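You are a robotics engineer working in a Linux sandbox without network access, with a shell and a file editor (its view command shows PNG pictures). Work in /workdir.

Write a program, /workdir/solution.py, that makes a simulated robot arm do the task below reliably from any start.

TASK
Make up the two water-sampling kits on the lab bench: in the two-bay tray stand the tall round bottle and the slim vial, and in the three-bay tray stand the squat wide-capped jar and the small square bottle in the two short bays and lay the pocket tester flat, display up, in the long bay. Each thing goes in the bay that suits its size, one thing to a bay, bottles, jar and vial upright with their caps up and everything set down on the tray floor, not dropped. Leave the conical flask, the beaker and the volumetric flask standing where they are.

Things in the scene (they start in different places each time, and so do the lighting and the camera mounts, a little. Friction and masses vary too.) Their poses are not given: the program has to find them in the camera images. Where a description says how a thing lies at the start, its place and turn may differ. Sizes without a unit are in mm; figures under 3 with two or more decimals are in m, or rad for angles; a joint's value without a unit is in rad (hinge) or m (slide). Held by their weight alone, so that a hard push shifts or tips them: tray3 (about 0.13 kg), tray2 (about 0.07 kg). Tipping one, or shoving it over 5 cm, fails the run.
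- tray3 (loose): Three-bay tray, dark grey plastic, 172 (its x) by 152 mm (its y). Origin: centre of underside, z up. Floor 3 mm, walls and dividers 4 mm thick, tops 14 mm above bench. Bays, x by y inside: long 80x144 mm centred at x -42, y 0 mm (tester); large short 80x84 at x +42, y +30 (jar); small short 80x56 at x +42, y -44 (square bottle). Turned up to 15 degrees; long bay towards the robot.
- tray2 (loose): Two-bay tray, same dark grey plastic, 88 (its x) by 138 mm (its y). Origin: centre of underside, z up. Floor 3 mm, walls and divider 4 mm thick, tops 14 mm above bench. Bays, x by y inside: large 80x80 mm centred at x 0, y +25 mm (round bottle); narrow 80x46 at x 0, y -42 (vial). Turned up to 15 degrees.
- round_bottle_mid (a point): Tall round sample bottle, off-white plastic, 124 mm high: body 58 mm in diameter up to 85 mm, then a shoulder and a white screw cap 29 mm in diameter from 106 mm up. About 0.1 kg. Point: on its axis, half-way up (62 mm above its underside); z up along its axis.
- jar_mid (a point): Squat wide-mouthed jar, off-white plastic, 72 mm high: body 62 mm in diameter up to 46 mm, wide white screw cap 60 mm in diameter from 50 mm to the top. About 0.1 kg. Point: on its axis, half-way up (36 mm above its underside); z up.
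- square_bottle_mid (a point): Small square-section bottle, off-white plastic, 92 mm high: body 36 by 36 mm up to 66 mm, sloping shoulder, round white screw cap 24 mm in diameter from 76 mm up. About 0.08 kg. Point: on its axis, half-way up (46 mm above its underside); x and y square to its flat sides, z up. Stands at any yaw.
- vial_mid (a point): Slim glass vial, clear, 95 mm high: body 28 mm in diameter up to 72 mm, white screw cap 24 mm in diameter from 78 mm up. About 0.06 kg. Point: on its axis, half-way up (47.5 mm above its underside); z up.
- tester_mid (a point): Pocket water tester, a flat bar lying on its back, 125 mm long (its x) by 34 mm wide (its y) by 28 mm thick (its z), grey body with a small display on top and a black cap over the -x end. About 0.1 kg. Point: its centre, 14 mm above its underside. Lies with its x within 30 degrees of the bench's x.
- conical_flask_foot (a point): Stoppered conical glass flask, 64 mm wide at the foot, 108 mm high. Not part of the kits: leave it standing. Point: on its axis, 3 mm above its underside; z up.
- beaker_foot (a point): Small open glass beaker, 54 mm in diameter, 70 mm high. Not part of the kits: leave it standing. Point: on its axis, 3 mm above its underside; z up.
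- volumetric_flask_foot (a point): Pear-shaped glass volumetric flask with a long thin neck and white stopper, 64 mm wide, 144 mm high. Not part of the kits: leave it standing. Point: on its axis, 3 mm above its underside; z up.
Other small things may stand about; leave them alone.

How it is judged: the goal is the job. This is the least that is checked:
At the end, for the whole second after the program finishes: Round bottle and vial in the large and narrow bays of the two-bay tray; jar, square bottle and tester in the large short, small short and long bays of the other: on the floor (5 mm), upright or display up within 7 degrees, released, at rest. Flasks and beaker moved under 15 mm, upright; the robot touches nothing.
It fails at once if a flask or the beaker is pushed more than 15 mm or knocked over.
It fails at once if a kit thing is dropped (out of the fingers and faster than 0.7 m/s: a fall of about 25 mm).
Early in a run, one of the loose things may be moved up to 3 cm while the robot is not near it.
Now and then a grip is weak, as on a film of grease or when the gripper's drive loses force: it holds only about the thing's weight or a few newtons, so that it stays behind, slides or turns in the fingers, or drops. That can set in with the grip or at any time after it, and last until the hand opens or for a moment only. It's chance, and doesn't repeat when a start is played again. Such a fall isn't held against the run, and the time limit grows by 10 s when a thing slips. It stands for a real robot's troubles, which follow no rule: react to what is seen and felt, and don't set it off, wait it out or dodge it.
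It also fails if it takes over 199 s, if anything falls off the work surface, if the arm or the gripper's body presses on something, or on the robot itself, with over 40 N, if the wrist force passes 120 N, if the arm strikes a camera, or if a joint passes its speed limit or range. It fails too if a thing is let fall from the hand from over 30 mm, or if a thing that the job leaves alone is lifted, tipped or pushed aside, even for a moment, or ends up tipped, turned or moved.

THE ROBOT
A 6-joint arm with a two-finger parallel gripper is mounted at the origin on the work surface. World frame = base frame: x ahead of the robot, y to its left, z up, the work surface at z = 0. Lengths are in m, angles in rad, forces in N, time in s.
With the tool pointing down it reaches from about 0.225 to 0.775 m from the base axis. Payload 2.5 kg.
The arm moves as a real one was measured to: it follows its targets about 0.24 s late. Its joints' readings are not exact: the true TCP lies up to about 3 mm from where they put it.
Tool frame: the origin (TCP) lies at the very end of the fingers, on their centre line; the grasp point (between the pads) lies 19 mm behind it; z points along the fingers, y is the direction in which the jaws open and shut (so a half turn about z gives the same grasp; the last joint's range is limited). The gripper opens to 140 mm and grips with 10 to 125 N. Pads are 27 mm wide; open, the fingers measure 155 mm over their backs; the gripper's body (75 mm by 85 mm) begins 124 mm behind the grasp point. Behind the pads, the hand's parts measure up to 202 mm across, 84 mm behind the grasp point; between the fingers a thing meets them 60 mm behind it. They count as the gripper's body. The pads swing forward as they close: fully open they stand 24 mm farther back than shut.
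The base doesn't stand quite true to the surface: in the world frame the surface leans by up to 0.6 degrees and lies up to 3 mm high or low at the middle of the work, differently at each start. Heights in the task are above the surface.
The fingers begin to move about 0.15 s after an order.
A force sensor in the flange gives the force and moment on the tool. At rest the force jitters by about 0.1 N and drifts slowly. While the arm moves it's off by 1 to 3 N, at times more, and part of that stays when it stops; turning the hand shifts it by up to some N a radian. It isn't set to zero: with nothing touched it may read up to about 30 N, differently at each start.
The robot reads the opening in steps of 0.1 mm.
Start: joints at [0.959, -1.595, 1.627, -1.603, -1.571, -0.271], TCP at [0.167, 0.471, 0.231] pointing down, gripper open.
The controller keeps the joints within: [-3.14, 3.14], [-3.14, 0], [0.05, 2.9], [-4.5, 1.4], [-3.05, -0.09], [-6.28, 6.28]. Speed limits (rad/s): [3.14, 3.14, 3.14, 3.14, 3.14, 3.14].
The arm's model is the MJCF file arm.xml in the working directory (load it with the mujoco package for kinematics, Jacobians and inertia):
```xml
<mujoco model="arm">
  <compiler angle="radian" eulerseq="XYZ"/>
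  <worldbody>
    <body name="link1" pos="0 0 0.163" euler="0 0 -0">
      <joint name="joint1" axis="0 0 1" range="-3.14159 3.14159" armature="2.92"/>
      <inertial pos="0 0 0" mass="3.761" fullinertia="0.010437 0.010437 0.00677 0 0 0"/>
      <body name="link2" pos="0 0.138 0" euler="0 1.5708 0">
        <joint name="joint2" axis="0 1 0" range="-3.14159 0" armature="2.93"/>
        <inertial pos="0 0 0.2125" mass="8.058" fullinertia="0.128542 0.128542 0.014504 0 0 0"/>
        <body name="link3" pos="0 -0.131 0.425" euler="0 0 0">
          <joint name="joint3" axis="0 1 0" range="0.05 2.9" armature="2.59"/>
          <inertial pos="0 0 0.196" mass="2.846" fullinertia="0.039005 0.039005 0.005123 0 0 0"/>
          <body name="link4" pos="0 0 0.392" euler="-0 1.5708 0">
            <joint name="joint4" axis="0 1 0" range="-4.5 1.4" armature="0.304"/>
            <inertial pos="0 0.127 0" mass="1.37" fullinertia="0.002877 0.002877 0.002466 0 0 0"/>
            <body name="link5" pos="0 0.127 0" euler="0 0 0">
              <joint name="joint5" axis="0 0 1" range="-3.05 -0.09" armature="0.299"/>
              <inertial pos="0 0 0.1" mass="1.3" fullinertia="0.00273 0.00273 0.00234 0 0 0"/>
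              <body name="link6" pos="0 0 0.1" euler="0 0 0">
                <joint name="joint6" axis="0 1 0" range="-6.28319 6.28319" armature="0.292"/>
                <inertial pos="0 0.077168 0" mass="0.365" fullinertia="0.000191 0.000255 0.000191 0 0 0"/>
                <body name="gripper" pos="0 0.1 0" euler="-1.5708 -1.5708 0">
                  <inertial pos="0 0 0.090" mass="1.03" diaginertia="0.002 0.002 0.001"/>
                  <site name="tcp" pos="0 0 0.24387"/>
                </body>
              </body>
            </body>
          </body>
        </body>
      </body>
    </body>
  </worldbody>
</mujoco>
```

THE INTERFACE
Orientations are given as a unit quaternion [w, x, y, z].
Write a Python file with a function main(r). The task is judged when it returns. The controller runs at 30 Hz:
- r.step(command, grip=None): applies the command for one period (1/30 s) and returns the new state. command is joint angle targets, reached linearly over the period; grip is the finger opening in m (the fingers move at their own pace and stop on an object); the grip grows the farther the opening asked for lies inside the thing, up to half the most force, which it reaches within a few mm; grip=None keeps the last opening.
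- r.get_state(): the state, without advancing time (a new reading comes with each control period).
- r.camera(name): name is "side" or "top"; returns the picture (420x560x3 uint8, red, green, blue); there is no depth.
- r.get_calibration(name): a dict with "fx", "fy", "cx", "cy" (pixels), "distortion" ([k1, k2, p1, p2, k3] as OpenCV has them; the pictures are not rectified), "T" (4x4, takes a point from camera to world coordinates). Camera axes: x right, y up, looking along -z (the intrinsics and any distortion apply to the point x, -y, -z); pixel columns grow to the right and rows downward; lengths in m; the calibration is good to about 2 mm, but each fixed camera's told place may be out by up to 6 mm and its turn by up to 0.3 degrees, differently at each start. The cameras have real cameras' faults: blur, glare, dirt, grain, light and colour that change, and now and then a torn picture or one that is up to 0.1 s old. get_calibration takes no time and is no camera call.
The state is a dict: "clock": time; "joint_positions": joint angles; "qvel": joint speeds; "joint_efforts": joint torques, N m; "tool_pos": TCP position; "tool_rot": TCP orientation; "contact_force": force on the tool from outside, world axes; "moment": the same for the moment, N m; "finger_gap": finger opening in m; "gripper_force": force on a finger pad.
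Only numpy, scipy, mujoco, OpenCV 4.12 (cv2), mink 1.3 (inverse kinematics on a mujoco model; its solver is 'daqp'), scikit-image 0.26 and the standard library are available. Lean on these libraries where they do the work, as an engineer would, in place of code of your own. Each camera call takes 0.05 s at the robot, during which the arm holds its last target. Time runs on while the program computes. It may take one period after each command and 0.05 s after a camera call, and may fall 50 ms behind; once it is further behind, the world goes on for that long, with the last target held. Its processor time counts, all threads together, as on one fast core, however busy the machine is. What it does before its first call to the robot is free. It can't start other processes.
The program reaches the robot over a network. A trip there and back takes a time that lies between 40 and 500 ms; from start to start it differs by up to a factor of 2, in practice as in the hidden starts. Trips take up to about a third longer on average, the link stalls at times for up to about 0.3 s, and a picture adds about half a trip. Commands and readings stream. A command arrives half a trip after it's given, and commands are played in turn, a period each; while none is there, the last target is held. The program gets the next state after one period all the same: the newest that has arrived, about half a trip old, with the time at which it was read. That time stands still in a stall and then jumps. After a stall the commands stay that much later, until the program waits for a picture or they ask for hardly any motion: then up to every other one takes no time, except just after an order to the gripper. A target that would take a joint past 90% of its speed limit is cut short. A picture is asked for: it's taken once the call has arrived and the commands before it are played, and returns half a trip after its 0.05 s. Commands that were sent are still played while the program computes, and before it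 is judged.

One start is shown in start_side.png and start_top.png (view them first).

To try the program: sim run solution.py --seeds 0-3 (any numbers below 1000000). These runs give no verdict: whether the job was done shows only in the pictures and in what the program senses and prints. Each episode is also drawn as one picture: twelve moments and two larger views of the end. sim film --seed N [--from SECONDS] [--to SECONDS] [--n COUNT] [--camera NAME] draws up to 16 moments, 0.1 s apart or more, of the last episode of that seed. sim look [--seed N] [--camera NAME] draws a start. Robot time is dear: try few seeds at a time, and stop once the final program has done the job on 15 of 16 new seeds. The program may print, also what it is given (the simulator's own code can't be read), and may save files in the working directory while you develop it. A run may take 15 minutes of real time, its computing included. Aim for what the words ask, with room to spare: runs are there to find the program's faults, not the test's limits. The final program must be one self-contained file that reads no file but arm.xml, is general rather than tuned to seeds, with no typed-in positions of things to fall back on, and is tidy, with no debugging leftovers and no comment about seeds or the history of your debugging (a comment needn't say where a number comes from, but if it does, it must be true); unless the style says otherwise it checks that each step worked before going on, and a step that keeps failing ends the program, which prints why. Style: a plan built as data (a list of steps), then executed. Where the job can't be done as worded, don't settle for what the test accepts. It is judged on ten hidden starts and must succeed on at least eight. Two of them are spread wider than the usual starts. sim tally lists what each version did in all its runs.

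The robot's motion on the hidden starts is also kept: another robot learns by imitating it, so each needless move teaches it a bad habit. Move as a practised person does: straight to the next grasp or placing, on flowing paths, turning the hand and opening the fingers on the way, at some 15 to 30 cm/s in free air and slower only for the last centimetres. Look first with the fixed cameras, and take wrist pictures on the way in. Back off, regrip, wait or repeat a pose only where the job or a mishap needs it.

View /workdir/start_side.png

View /workdir/start_top.png

```bash
cd /workdir; ls -la; cat arm.xml; sim --help; nproc; python -V
```

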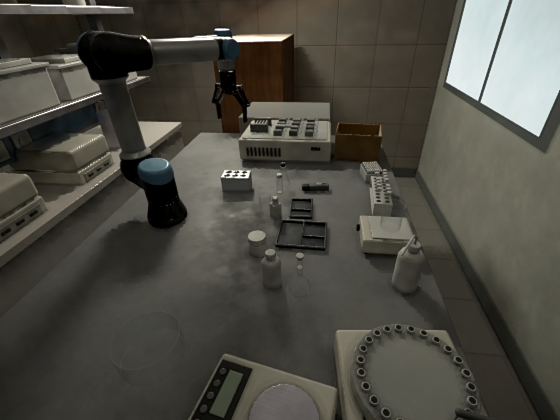

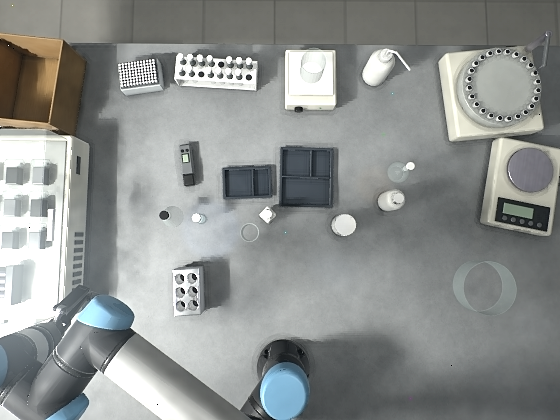

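```text
total 572
drwxr-xr-x  3 agent agent   4096 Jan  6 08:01 .
drwxr-xr-x 23 root  root    4096 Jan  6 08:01 ..
-rw-r--r--  1 agent agent   1910 Jan  1  1970 arm.xml
drwxr-xr-x  2 agent agent   4096 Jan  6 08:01 pics
-rw-r--r--  1 agent agent 263448 Jan  1  1970 start_side.png
-rw-r--r--  1 agent agent 299622 Jan  1  1970 start_top.png
<mujoco model="arm">
  <compiler angle="radian" eulerseq="XYZ"/>
  <worldbody>
    <body name="link1" pos="0 0 0.163" euler="0 0 -0">
      <joint name="joint1" axis="0 0 1" range="-3.14159 3.14159" armature="2.92"/>
      <inertial pos="0 0 0" mass="3.761" fullinertia="0.010437 0.010437 0.00677 0 0 0"/>
      <body name="link2" pos="0 0.138 0" euler="0 1.5708 0">
        <joint name="joint2" axis="0 1 0" range="-3.14159 0" armature="2.93"/>
        <inertial pos="0 0 0.2125" mass="8.058" fullinertia="0.128542 0.128542 0.014504 0 0 0"/>
        <body name="link3" pos="0 -0.131 0.425" euler="0 0 0">
          <joint name="joint3" axis="0 1 0" range="0.05 2.9" armature="2.59"/>
          <inertial pos="0 0 0.196" mass="2.846" fullinertia="0.039005 0.039005 0.005123 0 0 0"/>
          <body name="link4" pos="0 0 0.392" euler="-0 1.5708 0">
            <joint name="joint4" axis="0 1 0" range="-4.5 1.4" armature="0.304"/>
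            <inertial pos="0 0.127 0" mass="1.37" fullinertia="0.002877 0.002877 0.002466 0 0 0"/>
            <body name="link5" pos="0 0.127 0" euler="0 0 0">
              <joint name="joint5" axis="0 0 1" range="-3.05 -0.09" armature="0.299"/>
              <inertial pos="0 0 0.1" mass="1.3" fullinertia="0.00273 0.00273 0.00234 0 0 0"/>
              <body name="link6" pos="0 0 0.1" euler="0 0 0">
                <joint name="joint6" axis="0 1 0" range="-6.28319 6.28319" armature="0.292"/>
                <inertial pos="0 0.077168 0" mass="0.365" fullinertia="0.000191 0.000255 0.000191 0 0 0"/>
                <body name="gripper" pos="0 0.1 0" euler="-1.5708 -1.5708 0">
                  <inertial pos="0 0 0.090" mass="1.03" diaginertia="0.002 0.002 0.001"/>
                  <site name="tcp" pos="0 0 0.24387"/>
                </body>
              </body>
            </body>
          </body>
        </body>
      </body>
    </body>
  </worldbody>
</mujoco>usage: sim [-h] {run,look,film,tally} ...

positional arguments:
  {run,look,film,tally}

options:
  -h, --help            show this help message and exit
4
Python 3.13.15
```

```bash
cd /workdir; for c in run look film tally; do sim $c --help; done; ls pics; sim look --seed 1; ls pics; pip list 2>/dev/null
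```

```text
usage: sim run [-h] [--seeds SEEDS] [--film] program

positional arguments:
  program

options:
  -h, --help     show this help message and exit
  --seeds SEEDS
  --film
usage: sim look [-h] [--seed SEED] [--camera CAMERA]

options:
  -h, --help       show this help message and exit
  --seed SEED
  --camera CAMERA
usage: sim film [-h] [--seed SEED] [--from START] [--to STOP] [--n N]
                [--camera CAMERA]

options:
  -h, --help       show this help message and exit
  --seed SEED
  --from START
  --to STOP
  --n N
  --camera CAMERA
usage: sim tally [-h] [program]

positional arguments:
  program

options:
  -h, --help  show this help message and exit
picture: /workdir/pics/look_1.png
look_1.png
```

View /workdir/pics/look_1.png

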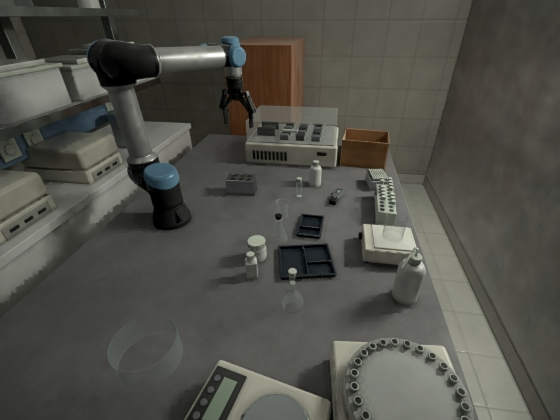

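```bash
cd /workdir; mkdir -p dev data; cat > dev/capture.py <<'E'
import numpy as np, pickle, time, os
def main(r):
    s=r.get_state(); print(s)
    d={'cal':{n:r.get_calibration(n) for n in('top','side')},'top':[],'side':[],'state':s}
    for i in range(4):
        for n in('top','side'):
            d[n].append(r.camera(n)); print(n,r.get_state()['clock'])
    print(d['cal'])
    k=len([f for f in os.listdir('/workdir/data') if f.startswith('cap')])
    pickle.dump(d,open('/workdir/data/cap_%d.pkl'%int(abs(d['cal']['top']['T'][0][3])*1e9%1e6),'wb'))
E
time sim run dev/capture.py --seeds 0-3; ls data pics
```

```text
seed 0: ran (2.76 s)
  peaks (forces smoothed over 0.04 s; joint_speed as a share of its limit): {'wrist_N': 0.02, 'joint_speed': 0.0}
  printed:
    {'clock': 0.0, 'joint_positions': array([ 0.95868 , -1.594512,  1.627236, -1.603488, -1.5708  , -0.271356]), 'qvel': array([ 4.25178991e-04, -2.91787477e-04, -6.38048829e-04, -3.38106887e-04,
           -7.31578346e-04, -2.43254517e-05]), 'joint_efforts': array([ 3.45702473e-02, -2.26626634e+01, -2.36897730e+01, -2.69035091e+00,
           -1.30513956e-02,  2.10218256e-02]), 'tool_pos': array([0.16711658, 0.471236  , 0.23118574]), 'tool_rot': array([ 7.17526124e-06,  8.16763061e-01,  5.76973224e-01, -1.45994573e-05]), 'contact_force': array([  3.61648709,   6.58399107, -11.00478003]), 'moment': array([ 0.16250949, -0.21113955, -0.07216363]), 'gripper_force': 0.0, 'finger_gap': 0.139954}
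    top 0.1417
    side 0.325
    top 0.5083
    side 0.6917
    top 0.875
    side 1.0583
    top 1.2417
    side 1.4167
    {'top': {'fx': 432.41625, 'fy': 432.41625, 'cx': 276.805, 'cy': 189.98749999999998, 'distortion': array([0., 0., 0., 0., 0.]), 'T': array([[ 0.01105777,  0.99400707, -0.10875511,  0.35392701],
           [-0.99992251,  0.01037008, -0.00688678, -0.00352823],
           [-0.00571771,  0.10882284,  0.99404472,  1.3094147 ],
           [ 0.        ,  0.        ,  0.        ,  1.        ]])}, 'side': {'fx': 304.605, 'fy': 304.605, 'cx': 287.2525, 'cy': 210.51500000000001, 'distortion': array([0., 0., 0., 0., 0.]), 'T': array([[ 0.99288871, -0.05549412,  0.10532055,  0.61229343],
           [ 0.11847833,  0.54694853, -0.82874012, -0.95241891],
           [-0.01161472,  0.83532491,  0.54963387,  0.70264431],
           [ 0.        ,  0.        ,  0.        ,  1.        ]])}}
seed 1: ran (3.0 s)
  peaks (forces smoothed over 0.04 s; joint_speed as a share of its limit): {'wrist_N': 0.02, 'joint_speed': 0.0}
  printed:
    {'clock': 0.0, 'joint_positions': array([ 0.958704, -1.594488,  1.6272  , -1.603512, -1.570788, -0.271284]), 'qvel': array([-2.29656568e-04,  1.98469038e-04, -7.86196350e-04, -1.31333541e-08,
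            9.47585985e-04,  6.60835941e-04]), 'joint_efforts': array([ -0.1834261 , -22.31612163, -23.68886833,  -2.70124202,
             0.03898894,   0.04895897]), 'tool_pos': array([0.16711495, 0.47126099, 0.23119428]), 'tool_rot': array([-4.53878701e-06,  8.16776909e-01,  5.76953622e-01,  3.26189700e-07]), 'contact_force': array([ 0.8791008 , -6.53830344, -2.84478939]), 'moment': array([-0.06472764,  0.02788055, -0.07270234]), 'gripper_force': 0.0, 'finger_gap': 0.139954}
    top 0.1667
    side 0.3667
    top 0.5917
    side 0.8
    top 1.0167
    side 1.225
    top 1.4417
    side 1.65
    {'top': {'fx': 432.41625, 'fy': 432.41625, 'cx': 276.805, 'cy': 189.98749999999998, 'distortion': array([0., 0., 0., 0., 0.]), 'T': array([[ 0.014465  ,  0.99443966, -0.10430977,  0.36373106],
           [-0.99960795,  0.01688309,  0.02233621,  0.02514158],
           [ 0.02397309,  0.10394578,  0.994294  ,  1.28961278],
           [ 0.        ,  0.        ,  0.        ,  1.        ]])}, 'side': {'fx': 304.605, 'fy': 304.605, 'cx': 287.2525, 'cy': 210.51500000000001, 'distortion': array([0., 0., 0., 0., 0.]), 'T': array([[ 0.98813125, -0.07004724,  0.13671145,  0.63445147],
           [ 0.15287859,  0.53529931, -0.83071221, -0.95067448],
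           [-0.01499245,  0.84175295,  0.5396547 ,  0.70038236],
           [ 0.        ,  0.        ,  0.        ,  1.        ]])}}
seed 2: ran (2.98 s)
  peaks (forces smoothed over 0.04 s; joint_speed as a share of its limit): {'wrist_N': 0.02, 'joint_speed': 0.0}
  printed:
    {'clock': 0.0, 'joint_positions': array([ 0.95874 , -1.594488,  1.627224, -1.6035  , -1.570824, -0.271272]), 'qvel': array([-0.00020553, -0.00029211,  0.00036399,  0.00035749,  0.00086027,
           -0.00081723]), 'joint_efforts': array([ 9.00307847e-02, -2.28734506e+01, -2.36850899e+01, -2.68733925e+00,
           -6.80030379e-03, -3.78101797e-02]), 'tool_pos': array([0.16710083, 0.47124951, 0.23118128]), 'tool_rot': array([ 1.84743466e-05,  8.16769985e-01,  5.76963423e-01, -1.05548805e-05]), 'contact_force': array([-0.27367558, -2.27642491, -9.5136216 ]), 'moment': array([ 0.07926956,  0.13131013, -0.03267703]), 'gripper_force': 0.0, 'finger_gap': 0.139954}
    top 0.1583
    side 0.375
    top 0.5833
    side 0.7917
    top 1.0
    side 1.2167
    top 1.425
    side 1.6333
    {'top': {'fx': 432.41625, 'fy': 432.41625, 'cx': 276.805, 'cy': 189.98749999999998, 'distortion': array([0., 0., 0., 0., 0.]), 'T': array([[ 0.00240868,  0.99413012, -0.10816426,  0.34860191],
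           [-0.99937111, -0.00143358, -0.03543068, -0.01317   ],
           [-0.03537777,  0.10818158,  0.99350146,  1.28892978],
           [ 0.        ,  0.        ,  0.        ,  1.        ]])}, 'side': {'fx': 304.605, 'fy': 304.605, 'cx': 287.2525, 'cy': 210.51500000000001, 'distortion': array([0., 0., 0., 0., 0.]), 'T': array([[ 0.98970688, -0.09658303,  0.10560304,  0.61240493],
           [ 0.14079253,  0.5248875 , -0.83944659, -0.94504438],
           [ 0.02564658,  0.84567419,  0.53308294,  0.70228739],
           [ 0.        ,  0.        ,  0.        ,  1.        ]])}}
seed 3: ran (2.93 s)
  peaks (forces smoothed over 0.04 s; joint_speed as a share of its limit): {'wrist_N': 0.03, 'joint_speed': 0.0}
  printed:
    {'clock': 0.0, 'joint_positions': array([ 0.958716, -1.594488,  1.6272  , -1.6035  , -1.570764, -0.271296]), 'qvel': array([-0.0002639 ,  0.00057214,  0.00073377,  0.00029   ,  0.00031402,
           -0.00046229]), 'joint_efforts': array([ 2.69719740e-01, -2.30109622e+01, -2.36935546e+01, -2.62608646e+00,
            3.48483513e-02, -7.57214189e-03]), 'tool_pos': array([0.16710017, 0.47126436, 0.23119308]), 'tool_rot': array([-1.38150239e-05,  8.16769985e-01,  5.76963423e-01, -9.36666486e-06]), 'contact_force': array([3.18721215, 0.16641129, 0.64771493]), 'moment': array([ 0.00113451, -0.04254822, -0.01770855]), 'gripper_force': 0.0, 'finger_gap': 0.139954}
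    top 0.15
    side 0.3583
    top 0.5583
    side 0.7583
    top 0.9667
    side 1.1667
    top 1.3667
    side 1.575
    {'top': {'fx': 432.41625, 'fy': 432.41625, 'cx': 276.805, 'cy': 189.98749999999998, 'distortion': array([0., 0., 0., 0., 0.]), 'T': array([[ 0.01497192,  0.99657185, -0.0813658 ,  0.36667005],
           [-0.99986339,  0.01435194, -0.00819928, -0.01154099],
           [-0.00700341,  0.08147745,  0.99665058,  1.3192397 ],
           [ 0.        ,  0.        ,  0.        ,  1.        ]])}, 'side': {'fx': 304.605, 'fy': 304.605, 'cx': 287.2525, 'cy': 210.51500000000001, 'distortion': array([0., 0., 0., 0., 0.]), 'T': array([[ 0.9874568 , -0.10317243,  0.11951787,  0.6226788 ],
           [ 0.15648863,  0.53891677, -0.82769561, -0.93998891],
           [ 0.02098518,  0.83601685,  0.54830234,  0.69439353],
           [ 0.        ,  0.        ,  0.        ,  1.        ]])}}
4 run
data:
cap_601911.pkl
cap_670050.pkl
cap_731063.pkl
cap_927009.pkl

pics:
look_1.png

real	0m18.307s
user	0m0.041s
sys	0m0.011s
```

```bash
cd /workdir; cat > dev/capture.py <<'E'
import numpy as np, pickle
def main(r):
    s=r.get_state()
    d={'cal':{n:r.get_calibration(n) for n in('top','side')},'top':[],'side':[],'state':s}
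    for i in range(4):
        for n in('top','side'):
            d[n].append(r.camera(n))
    k=int(abs(d['cal']['top']['T'][0][3])*1e9%1e6)
    print('KEY',k,r.get_state()['clock'])
    pickle.dump(d,open('/workdir/data/cap_%d.pkl'%k,'wb'))
E
sim run dev/capture.py --seeds 4-19 > /tmp/o.txt; python - <<'E'
import re,os,pickle,glob
t=open('/tmp/o.txt').read()
for s,k,c in re.findall(r'seed (\d+):.*?KEY (\d+) ([\d.]+)',t,re.S):
    os.rename(f'data/cap_{k}.pkl',f'data/s{s}.pkl'); print(s,c)
for f in glob.glob('data/cap_*'):
    x=pickle.load(open(f,'rb'))['cal']['top']['T'][0][3]
    s=[i for i,v in enumerate([0.35392701,0.36373106,0.34860191,0.36667005]) if abs(v-x)<1e-6][0]
    os.rename(f,f'data/s{s}.pkl')
import cv2,numpy as np
ims=[]
for s in range(20):
    d=pickle.load(open(f'data/s{s}.pkl','rb'))
    im=d['top'][0][90:290,120:460,::-1].copy()
    im=cv2.resize(im,None,fx=1.5,fy=1.5,interpolation=cv2.INTER_CUBIC)
    cv2.putText(im,str(s),(5,20),0,.7,(0,0,255),2); ims.append(im)
cv2.imwrite('pics/m.png',np.vstack([np.hstack(ims[i:i+4]) for i in range(0,20,4)]))
E
```

View /workdir/pics/m.png

```text
4 2.0333
5 1.9917
6 2.0667
7 2.0417
8 2.2333
9 1.7583
10 1.8083
11 2.0667
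12 1.8
13 2.2417
14 2.0667
15 2.2333
16 2.1333
17 2.05
18 2.275
19 1.675
```

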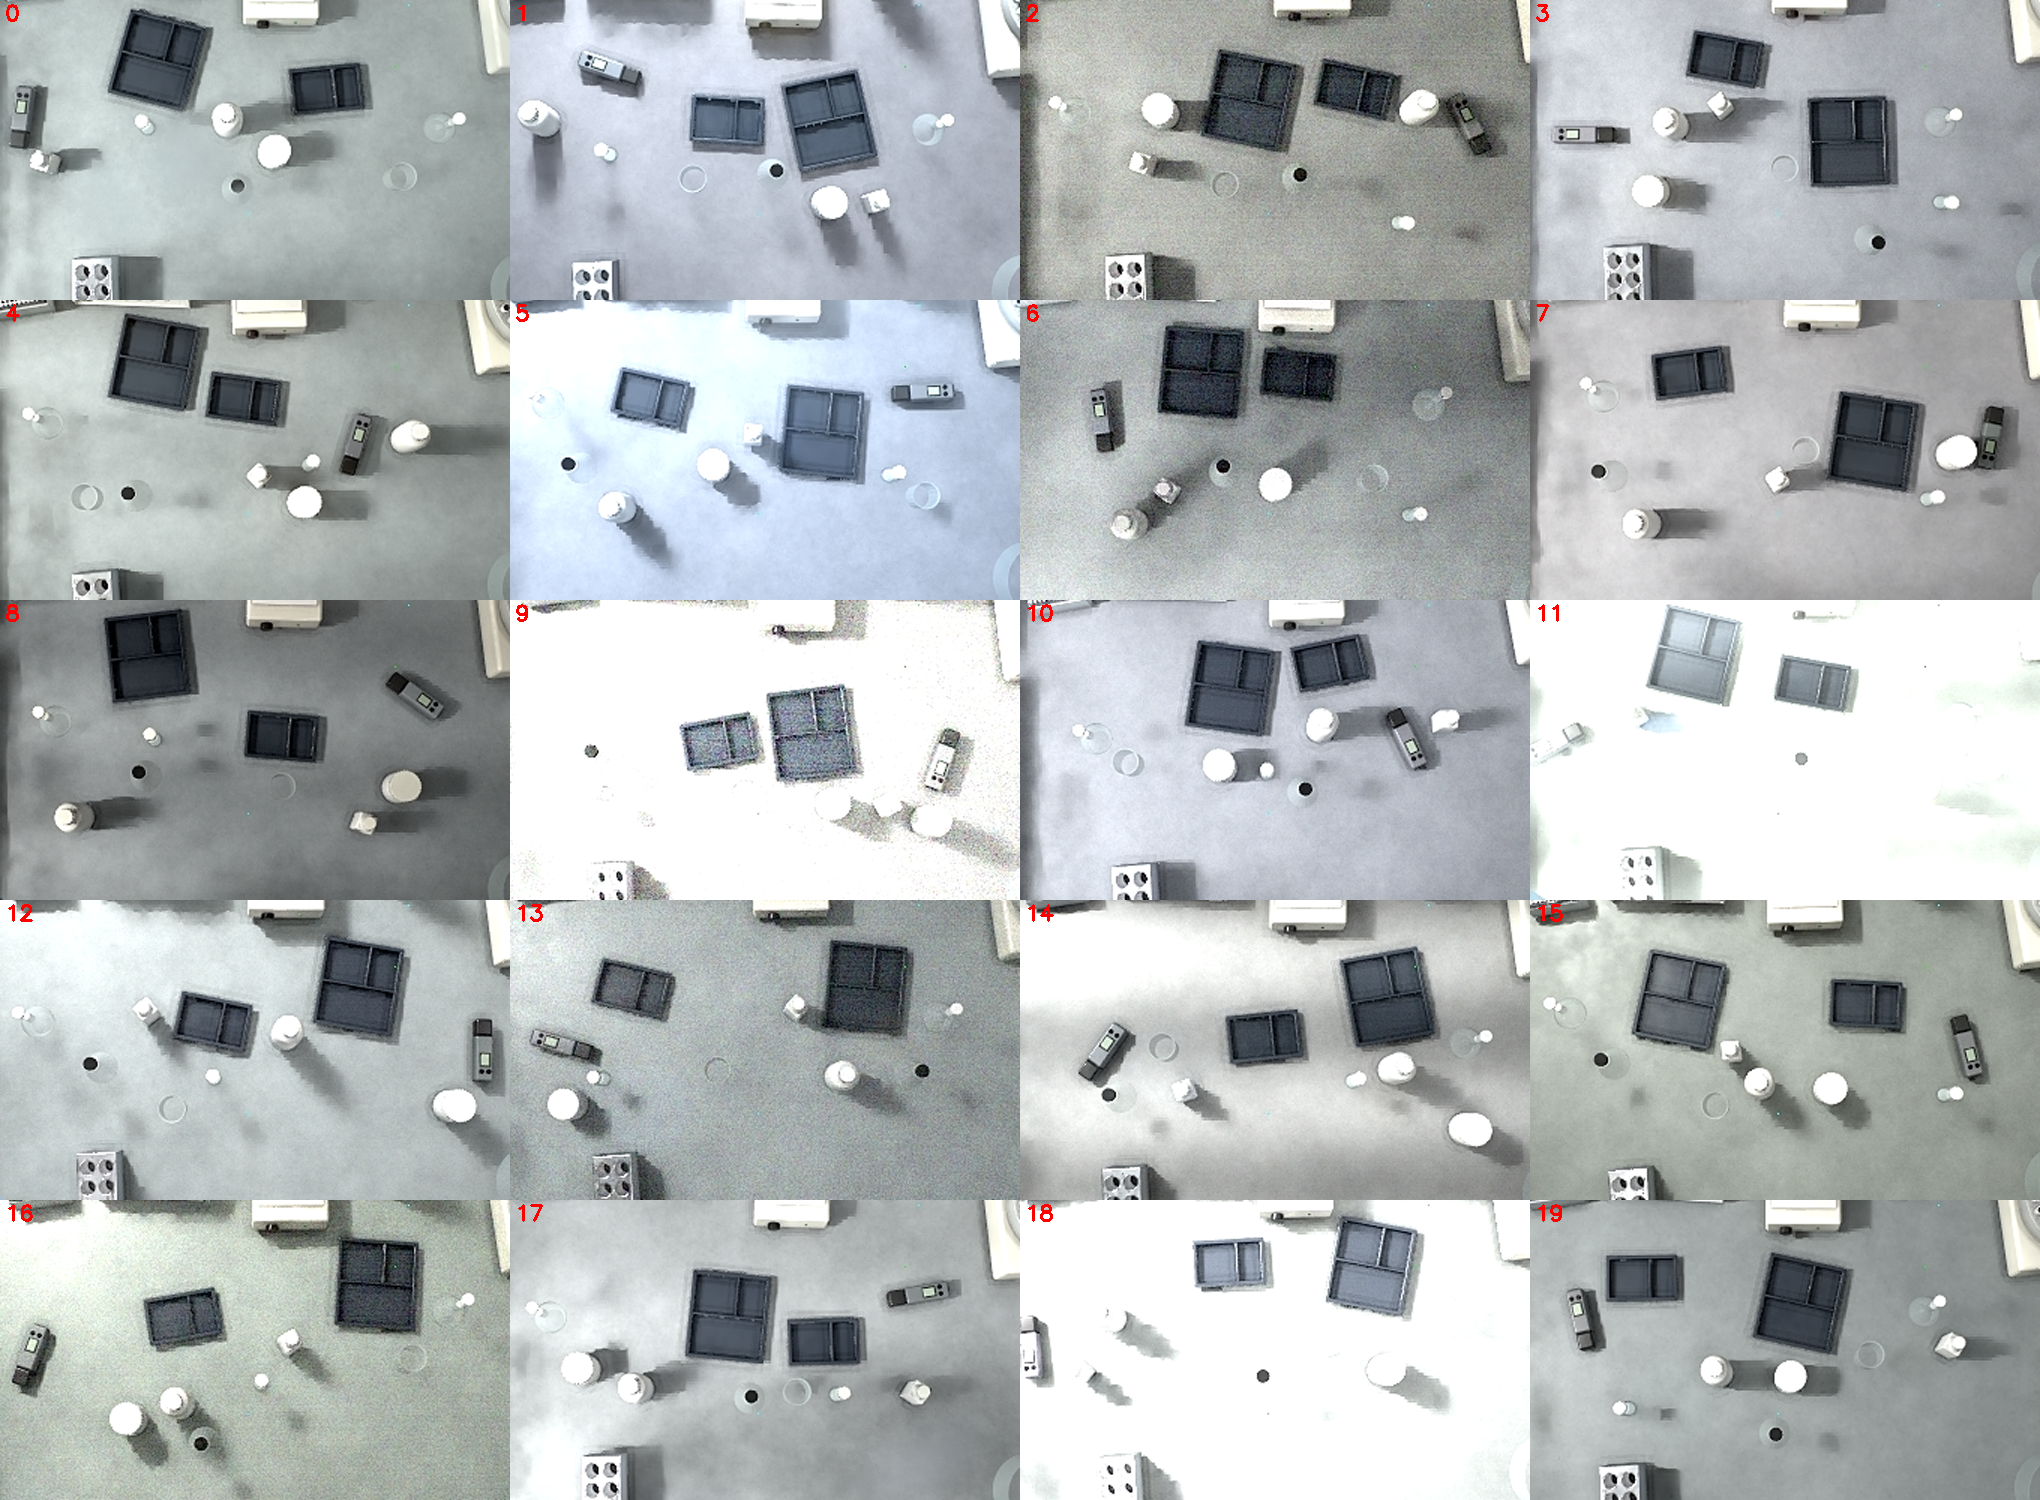

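```bash
cd /workdir; python - <<'E'
import pickle,cv2,numpy as np
ims=[]
for s in range(20):
    d=pickle.load(open(f'data/s{s}.pkl','rb'))
    im=d['side'][0][140:340,190:390,::-1].copy()
    im=cv2.resize(im,None,fx=2,fy=2,interpolation=cv2.INTER_CUBIC)
    cv2.putText(im,str(s),(5,20),0,.7,(0,0,255),2); ims.append(im)
cv2.imwrite('pics/m.png',np.vstack([np.hstack(ims[i:i+5]) for i in range(0,20,5)]))
ims=[]
for s in (9,11,18):
    d=pickle.load(open(f'data/s{s}.pkl','rb'))
    ims.append(np.hstack([i[...,::-1] for i in d['top']]))
    print([i.mean() for i in d['top']],[i.mean() for i in d['side']])
cv2.imwrite('pics/m2.png',np.vstack(ims))
E
```

View /workdir/pics/m.png

View /workdir/pics/m2.png

```text
[np.float64(226.22336309523808), np.float64(226.32612811791384), np.float64(226.34004676870748), np.float64(226.32686366213153)] [np.float64(102.10323554421768), np.float64(101.9628869047619), np.float64(102.11031037414966), np.float64(102.93500992063493)]
[np.float64(239.5845280612245), np.float64(241.53294784580498), np.float64(240.21132369614512), np.float64(239.50130527210885)] [np.float64(103.17444444444445), np.float64(99.16161848072562), np.float64(100.75833616780045), np.float64(102.8877097505669)]
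[np.float64(224.38653202947845), np.float64(224.3874362244898), np.float64(224.3596952947846), np.float64(224.4028443877551)] [np.float64(153.24855017006803), np.float64(152.17913690476192), np.float64(152.5775779478458), np.float64(153.48658163265307)]
```

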